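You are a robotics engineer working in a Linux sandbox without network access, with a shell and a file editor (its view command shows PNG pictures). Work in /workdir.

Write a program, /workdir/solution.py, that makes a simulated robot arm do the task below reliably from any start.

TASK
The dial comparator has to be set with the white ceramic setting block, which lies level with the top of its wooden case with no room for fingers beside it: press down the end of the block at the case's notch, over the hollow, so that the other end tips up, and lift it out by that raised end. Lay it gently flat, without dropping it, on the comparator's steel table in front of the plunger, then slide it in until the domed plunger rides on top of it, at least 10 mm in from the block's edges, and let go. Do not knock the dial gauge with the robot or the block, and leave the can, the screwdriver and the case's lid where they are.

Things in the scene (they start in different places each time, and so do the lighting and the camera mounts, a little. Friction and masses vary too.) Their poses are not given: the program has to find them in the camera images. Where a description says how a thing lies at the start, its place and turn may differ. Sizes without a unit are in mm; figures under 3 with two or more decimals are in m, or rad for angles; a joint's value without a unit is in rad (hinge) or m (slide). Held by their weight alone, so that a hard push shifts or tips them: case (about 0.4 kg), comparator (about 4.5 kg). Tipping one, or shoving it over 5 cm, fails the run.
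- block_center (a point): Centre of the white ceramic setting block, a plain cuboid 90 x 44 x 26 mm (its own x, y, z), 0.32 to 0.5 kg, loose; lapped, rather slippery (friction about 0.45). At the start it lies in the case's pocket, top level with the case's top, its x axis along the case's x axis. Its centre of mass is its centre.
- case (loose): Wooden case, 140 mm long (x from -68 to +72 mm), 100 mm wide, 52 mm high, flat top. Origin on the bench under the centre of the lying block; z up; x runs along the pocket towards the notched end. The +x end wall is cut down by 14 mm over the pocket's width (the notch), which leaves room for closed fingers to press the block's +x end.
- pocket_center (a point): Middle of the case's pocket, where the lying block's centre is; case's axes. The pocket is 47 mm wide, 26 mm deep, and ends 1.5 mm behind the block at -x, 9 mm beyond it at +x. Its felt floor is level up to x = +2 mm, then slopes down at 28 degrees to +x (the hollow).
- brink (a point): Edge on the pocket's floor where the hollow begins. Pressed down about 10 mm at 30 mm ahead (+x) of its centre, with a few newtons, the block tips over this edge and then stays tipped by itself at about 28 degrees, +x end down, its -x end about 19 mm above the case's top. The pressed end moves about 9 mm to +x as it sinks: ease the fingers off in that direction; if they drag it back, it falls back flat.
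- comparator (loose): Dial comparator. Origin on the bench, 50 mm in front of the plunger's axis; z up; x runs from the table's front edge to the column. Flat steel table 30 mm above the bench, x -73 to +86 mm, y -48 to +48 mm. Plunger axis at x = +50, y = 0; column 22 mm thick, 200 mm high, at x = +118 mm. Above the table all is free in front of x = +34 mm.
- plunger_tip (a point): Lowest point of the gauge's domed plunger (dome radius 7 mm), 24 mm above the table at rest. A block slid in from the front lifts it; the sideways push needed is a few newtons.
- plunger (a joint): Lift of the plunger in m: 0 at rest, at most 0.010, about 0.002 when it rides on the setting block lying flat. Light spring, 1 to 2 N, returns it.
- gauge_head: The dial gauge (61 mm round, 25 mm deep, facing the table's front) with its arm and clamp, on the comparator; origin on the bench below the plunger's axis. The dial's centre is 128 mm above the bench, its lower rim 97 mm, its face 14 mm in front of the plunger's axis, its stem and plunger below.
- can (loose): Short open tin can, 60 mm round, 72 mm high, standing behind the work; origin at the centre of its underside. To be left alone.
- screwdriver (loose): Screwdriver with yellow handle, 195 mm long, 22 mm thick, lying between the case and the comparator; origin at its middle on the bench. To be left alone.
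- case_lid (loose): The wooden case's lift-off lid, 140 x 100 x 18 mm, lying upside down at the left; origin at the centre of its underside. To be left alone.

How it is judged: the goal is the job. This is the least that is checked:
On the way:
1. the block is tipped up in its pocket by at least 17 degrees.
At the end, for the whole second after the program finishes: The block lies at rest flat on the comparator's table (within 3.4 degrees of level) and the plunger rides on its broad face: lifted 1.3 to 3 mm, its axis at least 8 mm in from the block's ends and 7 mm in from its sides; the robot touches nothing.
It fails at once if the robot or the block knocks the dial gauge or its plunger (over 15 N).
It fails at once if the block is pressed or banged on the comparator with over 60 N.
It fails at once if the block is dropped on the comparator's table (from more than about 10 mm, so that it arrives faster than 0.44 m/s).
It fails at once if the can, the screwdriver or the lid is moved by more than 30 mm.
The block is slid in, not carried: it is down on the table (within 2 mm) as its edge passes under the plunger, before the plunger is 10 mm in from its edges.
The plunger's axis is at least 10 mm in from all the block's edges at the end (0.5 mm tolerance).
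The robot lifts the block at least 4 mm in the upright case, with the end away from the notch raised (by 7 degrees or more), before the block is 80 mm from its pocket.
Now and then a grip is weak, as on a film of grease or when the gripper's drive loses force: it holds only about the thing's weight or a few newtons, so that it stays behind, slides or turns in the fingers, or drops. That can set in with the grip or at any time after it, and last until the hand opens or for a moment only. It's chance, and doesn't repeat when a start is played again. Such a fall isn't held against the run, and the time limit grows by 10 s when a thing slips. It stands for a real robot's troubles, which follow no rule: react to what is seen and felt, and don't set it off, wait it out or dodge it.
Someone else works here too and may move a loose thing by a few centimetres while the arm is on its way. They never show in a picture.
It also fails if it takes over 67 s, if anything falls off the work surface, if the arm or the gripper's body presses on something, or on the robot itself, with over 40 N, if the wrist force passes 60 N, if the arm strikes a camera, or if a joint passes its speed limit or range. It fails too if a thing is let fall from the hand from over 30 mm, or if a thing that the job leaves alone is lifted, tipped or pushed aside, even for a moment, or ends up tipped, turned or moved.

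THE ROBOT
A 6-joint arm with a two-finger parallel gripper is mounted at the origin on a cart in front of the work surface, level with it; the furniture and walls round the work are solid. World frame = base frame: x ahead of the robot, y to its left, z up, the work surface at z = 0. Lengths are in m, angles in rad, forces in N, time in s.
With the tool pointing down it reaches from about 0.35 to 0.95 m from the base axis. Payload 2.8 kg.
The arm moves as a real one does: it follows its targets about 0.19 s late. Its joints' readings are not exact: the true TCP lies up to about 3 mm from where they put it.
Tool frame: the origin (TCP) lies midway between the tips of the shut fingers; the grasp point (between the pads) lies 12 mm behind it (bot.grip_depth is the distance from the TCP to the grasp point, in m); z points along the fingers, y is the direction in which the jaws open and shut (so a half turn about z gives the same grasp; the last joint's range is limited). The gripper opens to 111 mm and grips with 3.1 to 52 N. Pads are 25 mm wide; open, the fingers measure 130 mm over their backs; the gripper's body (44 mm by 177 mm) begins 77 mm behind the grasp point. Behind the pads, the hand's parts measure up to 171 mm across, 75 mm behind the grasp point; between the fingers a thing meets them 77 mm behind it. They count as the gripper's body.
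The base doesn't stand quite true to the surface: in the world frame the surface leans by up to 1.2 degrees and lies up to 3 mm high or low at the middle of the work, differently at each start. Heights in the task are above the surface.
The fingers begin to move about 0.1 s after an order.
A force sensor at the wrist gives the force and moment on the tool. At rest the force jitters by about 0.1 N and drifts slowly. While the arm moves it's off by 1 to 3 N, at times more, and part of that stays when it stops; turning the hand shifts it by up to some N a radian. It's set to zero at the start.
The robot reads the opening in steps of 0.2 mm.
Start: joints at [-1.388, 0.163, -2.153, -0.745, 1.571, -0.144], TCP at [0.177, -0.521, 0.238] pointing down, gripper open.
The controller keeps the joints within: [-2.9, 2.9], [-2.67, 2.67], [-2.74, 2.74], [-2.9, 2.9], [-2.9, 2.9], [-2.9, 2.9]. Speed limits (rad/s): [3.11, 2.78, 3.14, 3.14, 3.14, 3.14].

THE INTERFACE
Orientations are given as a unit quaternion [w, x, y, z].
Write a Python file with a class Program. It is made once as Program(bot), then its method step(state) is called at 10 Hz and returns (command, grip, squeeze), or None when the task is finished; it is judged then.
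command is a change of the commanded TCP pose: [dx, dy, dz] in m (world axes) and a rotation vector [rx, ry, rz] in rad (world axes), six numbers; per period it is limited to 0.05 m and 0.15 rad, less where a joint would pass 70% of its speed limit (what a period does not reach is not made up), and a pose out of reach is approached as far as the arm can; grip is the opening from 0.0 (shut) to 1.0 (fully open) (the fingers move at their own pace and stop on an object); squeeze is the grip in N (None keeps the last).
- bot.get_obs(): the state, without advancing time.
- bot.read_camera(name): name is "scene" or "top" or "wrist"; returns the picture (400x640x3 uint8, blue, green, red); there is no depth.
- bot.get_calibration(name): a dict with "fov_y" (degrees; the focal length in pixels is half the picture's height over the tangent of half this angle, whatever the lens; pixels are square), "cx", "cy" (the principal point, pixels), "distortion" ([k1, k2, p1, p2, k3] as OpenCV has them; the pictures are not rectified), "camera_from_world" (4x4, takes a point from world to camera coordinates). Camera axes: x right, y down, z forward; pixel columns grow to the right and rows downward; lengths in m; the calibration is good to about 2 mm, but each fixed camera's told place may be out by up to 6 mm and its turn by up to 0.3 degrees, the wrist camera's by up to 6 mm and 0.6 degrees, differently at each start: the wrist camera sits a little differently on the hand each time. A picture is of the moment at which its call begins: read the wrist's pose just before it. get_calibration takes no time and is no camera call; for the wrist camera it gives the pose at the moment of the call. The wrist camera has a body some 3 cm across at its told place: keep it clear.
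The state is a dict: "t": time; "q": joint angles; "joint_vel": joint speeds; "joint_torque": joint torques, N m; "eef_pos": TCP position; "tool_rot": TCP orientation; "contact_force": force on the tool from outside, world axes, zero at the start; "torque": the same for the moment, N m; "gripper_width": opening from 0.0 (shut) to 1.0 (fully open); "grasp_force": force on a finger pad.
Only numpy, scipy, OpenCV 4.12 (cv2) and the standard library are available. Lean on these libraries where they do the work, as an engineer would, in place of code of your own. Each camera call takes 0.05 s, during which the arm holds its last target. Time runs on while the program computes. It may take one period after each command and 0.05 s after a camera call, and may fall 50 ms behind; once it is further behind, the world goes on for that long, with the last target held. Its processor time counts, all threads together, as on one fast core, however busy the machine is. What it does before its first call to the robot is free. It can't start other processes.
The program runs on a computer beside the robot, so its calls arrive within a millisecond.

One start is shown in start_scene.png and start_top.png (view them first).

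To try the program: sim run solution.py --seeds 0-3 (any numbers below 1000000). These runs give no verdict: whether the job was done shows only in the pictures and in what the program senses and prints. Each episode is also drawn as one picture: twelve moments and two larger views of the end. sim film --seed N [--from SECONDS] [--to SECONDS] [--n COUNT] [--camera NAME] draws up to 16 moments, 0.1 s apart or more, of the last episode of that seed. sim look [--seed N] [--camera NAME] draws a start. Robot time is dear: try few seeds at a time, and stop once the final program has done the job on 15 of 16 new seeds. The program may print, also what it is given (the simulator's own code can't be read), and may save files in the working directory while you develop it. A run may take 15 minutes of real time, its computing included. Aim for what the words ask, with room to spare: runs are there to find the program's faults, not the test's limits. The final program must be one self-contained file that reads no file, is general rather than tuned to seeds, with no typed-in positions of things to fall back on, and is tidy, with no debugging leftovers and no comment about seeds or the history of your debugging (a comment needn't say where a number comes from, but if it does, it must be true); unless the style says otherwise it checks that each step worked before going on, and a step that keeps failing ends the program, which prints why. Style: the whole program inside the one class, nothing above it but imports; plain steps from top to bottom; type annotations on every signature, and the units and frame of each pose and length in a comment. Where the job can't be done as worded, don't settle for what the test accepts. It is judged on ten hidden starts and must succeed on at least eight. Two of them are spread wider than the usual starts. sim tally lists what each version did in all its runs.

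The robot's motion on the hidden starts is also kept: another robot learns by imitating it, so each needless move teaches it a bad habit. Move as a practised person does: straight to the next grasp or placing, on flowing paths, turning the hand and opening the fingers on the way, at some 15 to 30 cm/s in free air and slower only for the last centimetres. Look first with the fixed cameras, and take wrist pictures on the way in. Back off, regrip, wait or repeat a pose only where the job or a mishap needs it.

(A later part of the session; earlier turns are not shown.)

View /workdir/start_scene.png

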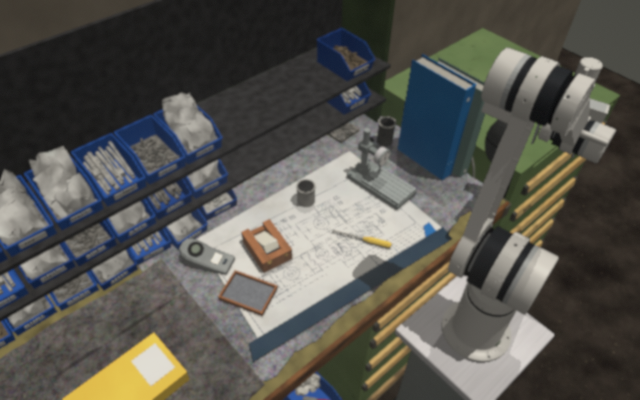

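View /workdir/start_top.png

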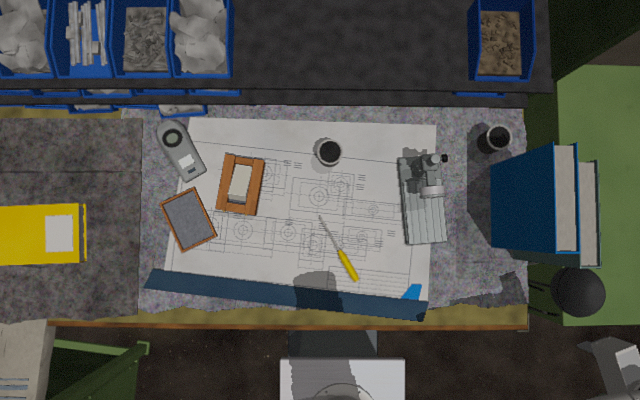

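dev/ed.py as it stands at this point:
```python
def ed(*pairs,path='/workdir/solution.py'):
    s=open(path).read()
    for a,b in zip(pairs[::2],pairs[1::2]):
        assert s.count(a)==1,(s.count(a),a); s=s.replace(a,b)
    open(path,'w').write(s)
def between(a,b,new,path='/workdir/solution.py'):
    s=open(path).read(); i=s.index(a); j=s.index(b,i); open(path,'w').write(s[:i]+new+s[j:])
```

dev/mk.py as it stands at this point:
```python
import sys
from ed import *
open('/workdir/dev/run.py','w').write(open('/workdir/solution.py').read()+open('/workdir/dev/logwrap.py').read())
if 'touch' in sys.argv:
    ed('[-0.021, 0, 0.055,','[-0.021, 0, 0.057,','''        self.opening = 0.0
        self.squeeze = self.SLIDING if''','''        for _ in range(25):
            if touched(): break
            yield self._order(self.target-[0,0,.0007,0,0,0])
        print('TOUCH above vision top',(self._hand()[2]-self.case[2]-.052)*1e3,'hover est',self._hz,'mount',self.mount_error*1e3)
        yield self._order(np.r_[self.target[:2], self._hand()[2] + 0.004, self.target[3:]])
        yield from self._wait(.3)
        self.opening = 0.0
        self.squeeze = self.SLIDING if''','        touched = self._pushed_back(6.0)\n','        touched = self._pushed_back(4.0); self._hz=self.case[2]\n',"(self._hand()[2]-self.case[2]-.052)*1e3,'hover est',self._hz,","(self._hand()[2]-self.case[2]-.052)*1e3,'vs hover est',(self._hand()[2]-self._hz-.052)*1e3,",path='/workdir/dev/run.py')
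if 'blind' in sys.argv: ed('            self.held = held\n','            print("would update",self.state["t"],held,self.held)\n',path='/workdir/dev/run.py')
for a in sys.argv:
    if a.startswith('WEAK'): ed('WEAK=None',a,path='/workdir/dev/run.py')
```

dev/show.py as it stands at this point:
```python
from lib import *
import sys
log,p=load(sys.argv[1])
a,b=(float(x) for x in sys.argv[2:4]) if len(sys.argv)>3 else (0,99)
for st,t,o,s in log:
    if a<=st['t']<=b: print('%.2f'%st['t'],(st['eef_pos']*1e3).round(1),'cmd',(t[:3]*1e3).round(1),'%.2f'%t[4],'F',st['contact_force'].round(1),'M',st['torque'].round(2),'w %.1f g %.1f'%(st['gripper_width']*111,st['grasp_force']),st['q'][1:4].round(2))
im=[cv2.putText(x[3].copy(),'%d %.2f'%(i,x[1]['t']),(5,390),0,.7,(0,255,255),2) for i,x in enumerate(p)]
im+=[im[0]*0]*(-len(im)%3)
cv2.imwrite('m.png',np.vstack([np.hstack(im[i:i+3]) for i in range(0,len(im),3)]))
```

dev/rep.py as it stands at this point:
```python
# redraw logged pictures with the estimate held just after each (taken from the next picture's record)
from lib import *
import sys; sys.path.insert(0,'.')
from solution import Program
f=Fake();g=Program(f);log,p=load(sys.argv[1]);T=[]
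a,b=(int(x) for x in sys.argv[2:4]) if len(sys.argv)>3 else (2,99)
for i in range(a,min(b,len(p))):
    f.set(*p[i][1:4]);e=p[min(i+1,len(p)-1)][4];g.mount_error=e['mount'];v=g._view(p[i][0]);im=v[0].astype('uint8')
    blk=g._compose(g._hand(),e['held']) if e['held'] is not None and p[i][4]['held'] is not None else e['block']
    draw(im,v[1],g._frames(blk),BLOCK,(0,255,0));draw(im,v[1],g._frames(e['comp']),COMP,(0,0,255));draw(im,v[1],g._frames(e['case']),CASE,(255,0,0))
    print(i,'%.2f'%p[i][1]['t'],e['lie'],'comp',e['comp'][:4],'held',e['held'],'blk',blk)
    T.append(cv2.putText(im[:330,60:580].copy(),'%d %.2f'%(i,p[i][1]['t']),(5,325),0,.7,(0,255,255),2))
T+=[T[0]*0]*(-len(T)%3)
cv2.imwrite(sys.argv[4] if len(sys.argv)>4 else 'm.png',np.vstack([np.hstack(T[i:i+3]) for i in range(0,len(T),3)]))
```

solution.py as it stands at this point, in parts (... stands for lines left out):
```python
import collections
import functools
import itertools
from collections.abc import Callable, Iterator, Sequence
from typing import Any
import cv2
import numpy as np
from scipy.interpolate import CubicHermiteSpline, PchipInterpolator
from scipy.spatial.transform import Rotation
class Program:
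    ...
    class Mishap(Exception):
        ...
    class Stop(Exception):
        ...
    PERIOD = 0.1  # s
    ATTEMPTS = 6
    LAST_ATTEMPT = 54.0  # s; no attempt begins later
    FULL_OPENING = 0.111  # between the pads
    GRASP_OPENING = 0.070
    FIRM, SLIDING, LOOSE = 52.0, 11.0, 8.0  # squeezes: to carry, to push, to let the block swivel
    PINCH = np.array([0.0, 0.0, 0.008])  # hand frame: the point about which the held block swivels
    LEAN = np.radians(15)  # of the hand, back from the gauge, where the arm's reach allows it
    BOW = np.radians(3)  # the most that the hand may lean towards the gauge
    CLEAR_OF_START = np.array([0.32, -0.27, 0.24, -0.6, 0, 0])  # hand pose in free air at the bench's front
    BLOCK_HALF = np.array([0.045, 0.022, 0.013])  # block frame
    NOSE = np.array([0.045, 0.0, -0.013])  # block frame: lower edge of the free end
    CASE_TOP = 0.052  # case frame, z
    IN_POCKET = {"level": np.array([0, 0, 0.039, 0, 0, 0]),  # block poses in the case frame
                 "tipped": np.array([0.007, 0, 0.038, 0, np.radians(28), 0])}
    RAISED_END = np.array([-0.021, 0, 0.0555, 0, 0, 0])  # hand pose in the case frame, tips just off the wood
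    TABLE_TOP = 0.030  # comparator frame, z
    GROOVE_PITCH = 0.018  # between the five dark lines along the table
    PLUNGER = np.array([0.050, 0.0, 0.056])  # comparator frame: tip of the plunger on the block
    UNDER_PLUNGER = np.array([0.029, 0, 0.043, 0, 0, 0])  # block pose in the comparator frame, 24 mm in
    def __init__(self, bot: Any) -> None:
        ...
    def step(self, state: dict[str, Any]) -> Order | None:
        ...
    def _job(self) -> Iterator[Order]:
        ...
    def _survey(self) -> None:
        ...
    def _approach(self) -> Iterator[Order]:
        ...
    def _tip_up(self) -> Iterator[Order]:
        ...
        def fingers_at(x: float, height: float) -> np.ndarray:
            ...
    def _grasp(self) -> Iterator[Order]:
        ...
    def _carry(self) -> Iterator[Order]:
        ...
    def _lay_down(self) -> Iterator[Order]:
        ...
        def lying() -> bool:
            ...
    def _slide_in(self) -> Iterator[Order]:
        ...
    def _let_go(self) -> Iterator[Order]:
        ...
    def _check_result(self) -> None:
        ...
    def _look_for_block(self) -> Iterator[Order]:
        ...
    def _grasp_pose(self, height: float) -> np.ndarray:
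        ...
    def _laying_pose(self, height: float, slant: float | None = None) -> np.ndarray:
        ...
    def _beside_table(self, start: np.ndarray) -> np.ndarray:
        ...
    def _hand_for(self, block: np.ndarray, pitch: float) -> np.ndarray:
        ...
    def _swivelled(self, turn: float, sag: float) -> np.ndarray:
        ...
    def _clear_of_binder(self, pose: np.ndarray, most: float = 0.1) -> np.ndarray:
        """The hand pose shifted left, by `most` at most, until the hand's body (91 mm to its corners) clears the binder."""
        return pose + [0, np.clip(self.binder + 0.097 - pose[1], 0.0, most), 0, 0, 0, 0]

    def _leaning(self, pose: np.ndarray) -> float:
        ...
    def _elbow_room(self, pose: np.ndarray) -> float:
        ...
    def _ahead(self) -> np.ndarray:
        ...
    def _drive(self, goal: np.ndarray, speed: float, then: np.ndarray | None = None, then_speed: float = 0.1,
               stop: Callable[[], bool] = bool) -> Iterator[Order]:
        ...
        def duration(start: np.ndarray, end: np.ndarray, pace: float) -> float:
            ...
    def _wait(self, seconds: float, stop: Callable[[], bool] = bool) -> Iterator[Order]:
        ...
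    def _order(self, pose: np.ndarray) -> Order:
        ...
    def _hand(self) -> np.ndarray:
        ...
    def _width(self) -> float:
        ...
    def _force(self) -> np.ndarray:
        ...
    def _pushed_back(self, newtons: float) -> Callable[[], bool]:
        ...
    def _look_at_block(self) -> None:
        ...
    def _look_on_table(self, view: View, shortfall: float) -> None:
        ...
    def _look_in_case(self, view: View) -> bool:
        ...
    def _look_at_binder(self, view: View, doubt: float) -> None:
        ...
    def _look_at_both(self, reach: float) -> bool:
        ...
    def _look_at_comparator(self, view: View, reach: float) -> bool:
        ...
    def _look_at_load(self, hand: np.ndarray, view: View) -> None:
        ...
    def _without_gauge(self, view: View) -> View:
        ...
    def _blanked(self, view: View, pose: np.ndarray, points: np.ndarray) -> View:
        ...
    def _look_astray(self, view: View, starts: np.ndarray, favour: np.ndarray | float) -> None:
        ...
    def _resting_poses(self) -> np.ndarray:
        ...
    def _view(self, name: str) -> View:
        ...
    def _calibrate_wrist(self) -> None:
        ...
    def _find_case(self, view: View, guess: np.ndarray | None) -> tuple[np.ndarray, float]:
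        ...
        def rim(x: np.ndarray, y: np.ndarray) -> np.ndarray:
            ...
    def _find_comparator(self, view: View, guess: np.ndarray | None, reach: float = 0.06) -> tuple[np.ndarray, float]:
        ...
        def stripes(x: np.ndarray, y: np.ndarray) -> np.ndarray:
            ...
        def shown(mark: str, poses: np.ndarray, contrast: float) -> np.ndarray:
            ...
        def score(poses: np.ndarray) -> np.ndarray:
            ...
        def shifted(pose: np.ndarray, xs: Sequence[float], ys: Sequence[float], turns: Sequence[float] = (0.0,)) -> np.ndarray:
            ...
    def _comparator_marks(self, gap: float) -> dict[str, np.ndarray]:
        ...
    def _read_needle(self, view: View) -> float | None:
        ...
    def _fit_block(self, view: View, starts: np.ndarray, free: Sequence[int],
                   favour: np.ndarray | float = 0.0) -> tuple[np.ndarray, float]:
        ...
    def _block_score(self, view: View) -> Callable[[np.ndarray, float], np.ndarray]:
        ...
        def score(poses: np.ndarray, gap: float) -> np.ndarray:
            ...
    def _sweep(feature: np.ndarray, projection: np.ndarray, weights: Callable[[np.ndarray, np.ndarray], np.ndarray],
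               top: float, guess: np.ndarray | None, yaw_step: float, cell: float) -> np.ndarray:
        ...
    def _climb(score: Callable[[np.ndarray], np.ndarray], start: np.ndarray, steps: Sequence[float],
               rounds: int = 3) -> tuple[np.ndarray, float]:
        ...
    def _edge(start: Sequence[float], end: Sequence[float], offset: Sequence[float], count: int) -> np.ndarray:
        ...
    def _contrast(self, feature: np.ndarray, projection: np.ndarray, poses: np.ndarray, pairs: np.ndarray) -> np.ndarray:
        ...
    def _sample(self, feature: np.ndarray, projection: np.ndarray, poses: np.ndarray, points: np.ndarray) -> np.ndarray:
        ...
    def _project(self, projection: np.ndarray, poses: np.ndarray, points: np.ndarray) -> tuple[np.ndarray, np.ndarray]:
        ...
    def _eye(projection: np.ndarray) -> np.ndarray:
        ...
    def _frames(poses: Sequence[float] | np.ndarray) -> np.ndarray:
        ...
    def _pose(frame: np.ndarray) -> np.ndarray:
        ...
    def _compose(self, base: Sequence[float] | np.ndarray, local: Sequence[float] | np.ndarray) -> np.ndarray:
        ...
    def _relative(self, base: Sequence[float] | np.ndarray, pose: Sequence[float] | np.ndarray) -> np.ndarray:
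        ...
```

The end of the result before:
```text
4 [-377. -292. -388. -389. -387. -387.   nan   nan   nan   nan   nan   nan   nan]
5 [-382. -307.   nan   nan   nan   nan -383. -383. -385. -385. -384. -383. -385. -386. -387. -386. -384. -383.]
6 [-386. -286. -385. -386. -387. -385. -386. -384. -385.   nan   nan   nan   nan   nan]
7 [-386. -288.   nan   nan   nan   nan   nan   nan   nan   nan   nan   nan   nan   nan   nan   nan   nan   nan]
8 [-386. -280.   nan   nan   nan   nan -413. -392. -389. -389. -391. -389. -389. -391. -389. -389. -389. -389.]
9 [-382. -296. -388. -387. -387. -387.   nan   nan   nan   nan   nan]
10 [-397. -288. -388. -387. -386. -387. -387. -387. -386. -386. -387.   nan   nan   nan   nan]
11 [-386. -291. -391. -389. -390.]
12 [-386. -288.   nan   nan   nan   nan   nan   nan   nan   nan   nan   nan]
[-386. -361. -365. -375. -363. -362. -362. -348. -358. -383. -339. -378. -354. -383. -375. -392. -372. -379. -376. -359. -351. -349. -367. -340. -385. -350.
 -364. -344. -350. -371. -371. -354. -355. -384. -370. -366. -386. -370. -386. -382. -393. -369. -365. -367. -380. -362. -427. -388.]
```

```bash
cd /workdir; python3 - <<'E'
import sys; sys.path.insert(0,'dev')
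from ed import *
ed('self.binder + 0.097','self.binder + 0.106')
E
python3 dev/mk.py; for s in 11 37; do sim run dev/run.py --seeds $s-$s; done; python3 dev/mk.py 'WEAK=(1.3,99)'; sim run dev/run.py --seeds 4-5;  python3 dev/mk.py 'WEAK=(1.0,0.15)'; sim run dev/run.py --seeds 6-6
```

```text
seed 11: ran (13.39 s, 0.14 s of it while the program computed)
  peaks (forces smoothed over 0.04 s; joint_speed as a share of its limit): {'wrist_N': 13.94, 'joint_speed': 0.3}
  printed:
    log 13
    Done: the plunger is 19 mm in from the block's edges; the needle has turned by 66 degrees.
seed 11 drawn, picture: /workdir/pics/film_16_11.png
1 run
seed 37: ran (16.91 s, 0.11 s of it while the program computed)
  peaks (forces smoothed over 0.04 s; joint_speed as a share of its limit): {'wrist_N': 35.7, 'joint_speed': 0.29}
  printed:
    log 14
    At 5.6 s: the fingers met something on the way down.
    Done: the plunger is 20 mm in from the block's edges; the needle has turned by 69 degrees.
seed 37 drawn, picture: /workdir/pics/film_17_37.png
1 run
seed 4: stopped at 16.50 s: the arm or the gripper's body pressed on something with over 40 N (gripper body/arm wrist3 on rack_1_c4) (16.5 s, 0.84 s of it while the program computed)
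  peaks (forces smoothed over 0.04 s; joint_speed as a share of its limit): {'wrist_N': 45.2, 'joint_speed': 0.41}
  printed:
    log 15
    At 6.8 s: the block has slipped out of the fingers.
    At 15.6 s: the fingers met something on the way down.
seed 5: ran (20.1 s, 0.05 s of it while the program computed)
  peaks (forces smoothed over 0.04 s; joint_speed as a share of its limit): {'wrist_N': 5.91, 'joint_speed': 0.25}
  printed:
    log 16
    At 5.7 s: the block has slipped out of the fingers.
    At 8.2 s: the wrist camera does not show the block in its case.
    At 10.8 s: the wrist camera does not show the block in its case.
    At 13.4 s: the wrist camera does not show the block in its case.
    At 16.1 s: the wrist camera does not show the block in its case.
    At 18.8 s: the wrist camera does not show the block in its case.
    Stopped: 6 attempts have failed.
seed 4 drawn, picture: /workdir/pics/film_19_4.png
seed 5 drawn, picture: /workdir/pics/film_19_5.png
2 run
seed 6: ran (13.42 s, 0.07 s of it while the program computed)
  peaks (forces smoothed over 0.04 s; joint_speed as a share of its limit): {'wrist_N': 11.05, 'joint_speed': 0.33}
  printed:
    log 17
    Done: the plunger is 21 mm in from the block's edges; the needle has turned by 69 degrees.
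seed 6 drawn, picture: /workdir/pics/film_20_6.png
1 run
```

```bash
cd /workdir; python3 dev/show.py 14 3.0 6.0;python3 dev/show.py 15 5.6 7.0; python3 dev/rep.py 15 5 14 m.png; python3 dev/rep.py 16 4 10 m2.png; python3 dev/rep.py 17 5 11 m3.png
```

View /workdir/m.png

View /workdir/m2.png

View /workdir/m3.png

```text
3.05 [ 623.2 -278.1  129. ] cmd [ 631.3 -284.    95.3] -0.26 F [ 0.6 -0.3  0.5] M [-0.03  0.14  0.01] w 0.4 g 0.0 [ 0.65 -1.99 -1.23]
3.15 [ 627.9 -278.9  116.5] cmd [ 631.6 -284.    88. ] -0.26 F [ 0.  -0.1 -0.4] M [-0.03  0.13 -0.01] w 0.4 g 0.0 [ 0.69 -1.99 -1.29]
3.30 [ 630.6 -278.7  100.8] cmd [ 631.7 -284.    80.9] -0.26 F [-0.4  1.2 -0.2] M [-0.02  0.17 -0.02] w 0.4 g 0.0 [ 0.74 -1.99 -1.35]
3.40 [ 631.7 -280.1   95.3] cmd [ 631.8 -284.    74.2] -0.26 F [ 0.3  0.  -1.1] M [-0.01  0.16  0.01] w 0.4 g 0.0 [ 0.76 -1.99 -1.37]
3.50 [ 632.6 -282.3   89.6] cmd [ 631.9 -284.    68.3] -0.26 F [ 0.2 -0.1  0.5] M [-0.    0.17  0.  ] w 0.4 g 0.0 [ 0.77 -1.98 -1.39]
3.60 [ 632.4 -283.3   81.8] cmd [ 632.1 -284.    63.6] -0.26 F [-0.3  0.6 -0.5] M [-0.05  0.18  0.01] w 0.4 g 0.0 [ 0.79 -1.98 -1.4 ]
3.70 [ 632.  -283.8   74.1] cmd [ 632.6 -284.    59.4] -0.26 F [-0.6 -0.2 -1.2] M [-0.03  0.18 -0.  ] w 0.4 g 0.0 [ 0.81 -1.98 -1.42]
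3.80 [ 631.9 -284.1   68. ] cmd [ 633.6 -283.9   55.2] -0.26 F [ 0.5 -0.4  0.4] M [-0.03  0.18 -0.01] w 0.4 g 0.0 [ 0.83 -1.98 -1.43]
3.90 [ 632.3 -284.4   63.4] cmd [ 634.8 -283.8   51.5] -0.26 F [ 0.6 -0.8  0.2] M [-0.03  0.19 -0.01] w 0.4 g 0.0 [ 0.84 -1.97 -1.44]
4.00 [ 633.  -284.8   59.4] cmd [ 635.9 -283.7   48.4] -0.26 F [ 1.  -0.7  0.2] M [-0.03  0.15 -0.01] w 0.4 g 0.0 [ 0.85 -1.97 -1.44]
4.10 [ 633.9 -285.3   55.6] cmd [ 636.7 -283.6   46.3] -0.26 F [0.2 6.  1.9] M [-0.04  0.17 -0.05] w 0.4 g 0.0 [ 0.86 -1.96 -1.45]
4.20 [ 634.6 -285.7   52.2] cmd [ 637.  -283.6   45.6] -0.26 F [-2.1 16.3  6.4] M [-0.14  0.23 -0.15] w 0.4 g 0.0 [ 0.87 -1.96 -1.46]
4.30 [ 635.6 -286.2   50.1] cmd [ 637.4 -283.5   47.4] -0.26 F [-3.4 30.2 12.1] M [-0.17  0.27 -0.29] w 0.4 g 0.0 [ 0.88 -1.96 -1.46]
4.40 [ 636.1 -286.3   48.7] cmd [ 638.3 -283.4   52.2] -0.26 F [-4.4 28.9 11.8] M [-0.12  0.28 -0.35] w 0.4 g 0.0 [ 0.88 -1.95 -1.47]
4.50 [ 636.4 -286.2   48.3] cmd [ 639.5 -283.2   58.7] -0.26 F [-3.9 25.8  6.6] M [ 0.23  0.28 -0.34] w 0.4 g 0.0 [ 0.88 -1.95 -1.47]
4.60 [ 636.4 -286.1   48.3] cmd [ 640.7 -283.    65.9] -0.26 F [-5.3 23.7  7.1] M [ 0.13  0.34 -0.46] w 0.4 g 0.0 [ 0.88 -1.95 -1.47]
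4.70 [ 635.6 -285.2   48.6] cmd [ 641.6 -282.9   72.5] -0.26 F [-5.8 20.4 -7.6] M [ 1.28  0.41 -0.5 ] w 0.4 g 0.0 [ 0.88 -1.95 -1.45]
4.80 [ 636.2 -284.6   53.2] cmd [ 642.  -282.9   77.6] -0.26 F [-0.3 18.4 -7.4] M [ 1.28  0.22 -0.09] w 0.4 g 0.0 [ 0.86 -1.95 -1.44]
4.90 [ 637.5 -284.5   60.4] cmd [ 638.3 -282.9   81.5] -0.25 F [-1.2 19.3 -7.3] M [ 1.28  0.2  -0.06] w 0.4 g 0.0 [ 0.85 -1.95 -1.42]
5.00 [ 638.5 -284.5   67. ] cmd [ 628.7 -283.1   85.6] -0.21 F [-0.2 19.9 -8.5] M [ 1.36  0.2  -0.06] w 0.4 g 0.0 [ 0.83 -1.95 -1.41]
5.10 [ 638.3 -283.9   72. ] cmd [ 615.6 -283.3   89.5] -0.16 F [  0.8  23.  -11.3] M [1.66 0.15 0.02] w 8.0 g 0.0 [ 0.82 -1.95 -1.39]
5.20 [ 634.6 -284.4   76.5] cmd [ 601.4 -283.6   92.9] -0.10 F [  4.8  25.2 -10.9] M [1.65 0.01 0.3 ] w 19.9 g 0.0 [ 0.8  -1.96 -1.35]
5.30 [ 625.7 -285.5   81.2] cmd [ 588.3 -283.8   95.7] -0.05 F [ 2.3 19.1 -9.3] M [ 1.29 -0.01  0.29] w 32.1 g 0.0 [ 0.76 -1.96 -1.3 ]
5.40 [ 614.1 -286.9   86.6] cmd [ 578.7 -283.9   97.6] -0.01 F [ 2.8 13.4 -5.5] M [ 0.94 -0.01  0.2 ] w 44.2 g 0.0 [ 0.73 -1.97 -1.24]
5.50 [ 602.  -288.4   91.9] cmd [ 575.  -284.    98.2] 0.00 F [ 2.6  9.  -4.1] M [ 0.59 -0.    0.12] w 56.6 g 0.0 [ 0.69 -1.98 -1.18]
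5.60 [ 591.4 -289.7   96.3] cmd [ 587.5 -290.2   98. ] -0.05 F [ 1.2  3.5 -0.3] M [0.28 0.01 0.08] w 67.4 g 0.0 [ 0.66 -1.98 -1.13]
5.75 [ 582.4 -290.6   99.8] cmd [ 587.5 -290.2   98. ] -0.05 F [-0.3  0.9 -0.5] M [0.01 0.06 0.02] w 69.9 g 0.0 [ 0.64 -1.99 -1.08]
5.85 [ 582.5 -290.5  100. ] cmd [ 587.5 -290.2   98. ] -0.05 F [-1.2  0.4 -0.8] M [-0.01  0.06  0.01] w 70.1 g 0.0 [ 0.64 -1.99 -1.08]
5.95 [ 585.1 -290.    99.7] cmd [ 583.7 -288.4  108.9] -0.07 F [-0.   0.7 -0.2] M [-0.    0.02  0.01] w 70.1 g 0.0 [ 0.64 -1.99 -1.09]
5.60 [584.5 188.4  71.1] cmd [585.7 189.8 112.9] 0.00 F [ 1.3  0.6 -4.6] M [-0.01  0.12 -0.01] w 43.6 g 52.0 [ 0.66 -2.08 -1.16]
5.70 [585.3 188.5  87.7] cmd [585.2 189.8 118.5] 0.00 F [ 1.4 -0.8 -2. ] M [0.02 0.06 0.  ] w 43.6 g 52.0 [ 0.62 -2.08 -1.13]
5.80 [584.7 188.4 101.7] cmd [583.7 185.5 119.7] -0.00 F [ 1.  -0.1 -2.3] M [ 0.04  0.09 -0.  ] w 43.6 g 52.0 [ 0.58 -2.08 -1.09]
5.95 [583.3 188.2 114. ] cmd [580.7 173.4 120.8] -0.01 F [-0.2 -0.5 -4.2] M [0.02 0.13 0.  ] w 43.6 g 52.0 [ 0.55 -2.08 -1.06]
6.05 [584.1 187.3 118. ] cmd [576.5 155.4 121.6] -0.03 F [ 1.   1.2 -4.4] M [0.12 0.08 0.  ] w 43.6 g 52.0 [ 0.54 -2.08 -1.06]
6.15 [582.5 180.5 118.8] cmd [571.4 132.9 122.3] -0.05 F [ 0.9  1.1 -5.7] M [0.14 0.11 0.01] w 43.6 g 52.0 [ 0.54 -2.09 -1.06]
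6.25 [578.9 166.8 119.6] cmd [565.7 107.6 122.7] -0.07 F [-0.2  1.  -4.1] M [0.13 0.12 0.01] w 43.6 g 52.0 [ 0.53 -2.12 -1.09]
6.35 [574.8 148.1 120.7] cmd [559.8  81.  123.1] -0.10 F [-1.8  0.1 -4.4] M [0.11 0.14 0.01] w 43.6 g 52.0 [ 0.52 -2.16 -1.14]
6.45 [570.2 125.6 121.6] cmd [554.   54.9 123.3] -0.12 F [ 0.2 -0.5 -5.4] M [0.14 0.17 0.01] w 43.6 g 52.0 [ 0.51 -2.2  -1.19]
6.55 [564.8 100.8 122.2] cmd [548.6  30.8 123.4] -0.14 F [ 2.5  0.6 -3.7] M [ 0.09  0.22 -0.01] w 43.6 g 52.0 [ 0.5  -2.25 -1.25]
6.65 [559.7  74.9 123. ] cmd [543.9  10.2 123.5] -0.16 F [ 1.8 -0.5 -3.4] M [-0.04 -0.16  0.  ] w 44.0 g 3.1 [ 0.5  -2.29 -1.32]
6.75 [554.6  49.8 124.7] cmd [549.5  23.1 127.9] -0.15 F [-1.3  0.5  0.3] M [ 0.03  0.06 -0.01] w 26.8 g 0.0 [ 0.5  -2.33 -1.38]
6.97 [547.1  13.6 127.9] cmd [549.5  23.1 127.9] -0.15 F [ 1.  -1.5  0.2] M [-0.05  0.11  0.  ] w 0.4 g 0.0 [ 0.5  -2.38 -1.47]
5 5.80 tipped comp [ 0.5829 -0.129   0.     -0.319 ] held [ 0.0294  0.     -0.0248 -0.      0.4914 -0.    ] blk [ 0.6129  0.18    0.0768 -0.2922  0.4913 -0.001 ]
6 6.75 tipped comp [ 0.5851 -0.1342  0.     -0.3115] held None blk [ 0.59    0.0654  0.1012 -0.3014  0.3913 -0.0005]
7 7.67 astray comp [ 0.5851 -0.1344  0.     -0.3115] held None blk [0.6885 0.1199 0.0216 1.5308 0.     1.5708]
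8 10.56 astray comp [ 0.5851 -0.1344  0.     -0.3115] held None blk [ 0.695   0.1229  0.0166 -1.6708  0.12    1.5258]
9 14.72 astray comp [ 0.5851 -0.1344  0.     -0.3115] held None blk [ 0.695   0.1229  0.0166 -1.6708  0.12    1.5258]
4 3.65 tipped comp [ 0.566   0.1645  0.     -0.763 ] held [ 0.0301  0.     -0.0276  0.      0.4904  0.    ] blk [ 0.4274 -0.2438  0.0522 -0.154   0.4942  0.0032]
5 4.70 tipped comp [ 0.566   0.1645  0.     -0.763 ] held None blk [ 0.4316 -0.1705  0.0975 -0.2434  0.3163  0.0005]
6 6.35 tipped comp [ 0.566   0.1645  0.     -0.763 ] held None blk [ 0.4267 -0.2439  0.0318 -0.1415  0.4887  0.    ]
7 7.20 tipped comp [ 0.566   0.1645  0.     -0.763 ] held None blk [ 0.4269 -0.2439  0.0318 -0.1429  0.4887  0.    ]
8 8.15 tipped comp [ 0.566   0.1645  0.     -0.763 ] held None blk [ 0.4269 -0.2439  0.0318 -0.1429  0.4887  0.    ]
9 9.40 tipped comp [ 0.566   0.1645  0.     -0.763 ] held None blk [ 0.4272 -0.2439  0.0313 -0.1429  0.4887  0.    ]
5 5.55 tipped comp [ 0.5177 -0.0885  0.     -0.0674] held [ 0.0277  0.     -0.0179 -0.      0.4911  0.    ] blk [ 0.5248  0.1829  0.0835 -0.0922  0.4941 -0.002 ]
6 6.40 tipped comp [ 0.5137 -0.0888  0.     -0.0674] held [ 0.0164  0.     -0.0302  0.      1.085   0.    ] blk [ 0.4991  0.0713  0.0999 -0.0838  0.9697 -0.0036]
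7 7.15 tipped comp [ 0.5133 -0.0875 -0.0008 -0.0749] held [ 0.0164  0.     -0.0302  0.      1.085   0.    ] blk [ 0.4853 -0.0729  0.1029 -0.0774  0.8378 -0.0071]
8 7.87 tipped comp [ 0.5139 -0.0865 -0.0015 -0.0924] held [ 0.0392  0.     -0.0059  0.      0.2618  0.    ] blk [ 0.5067 -0.0899  0.1133 -0.0771  0.0016  0.0026]
9 9.62 table comp [ 0.5139 -0.0865 -0.0015 -0.0924] held None blk [ 0.5395 -0.0892  0.0433 -0.0921  0.1912 -0.0002]
10 12.07 table comp [ 0.5139 -0.0865 -0.0015 -0.0924] held None blk [ 0.5395 -0.0892  0.0433 -0.0921  0.1912 -0.0002]
```

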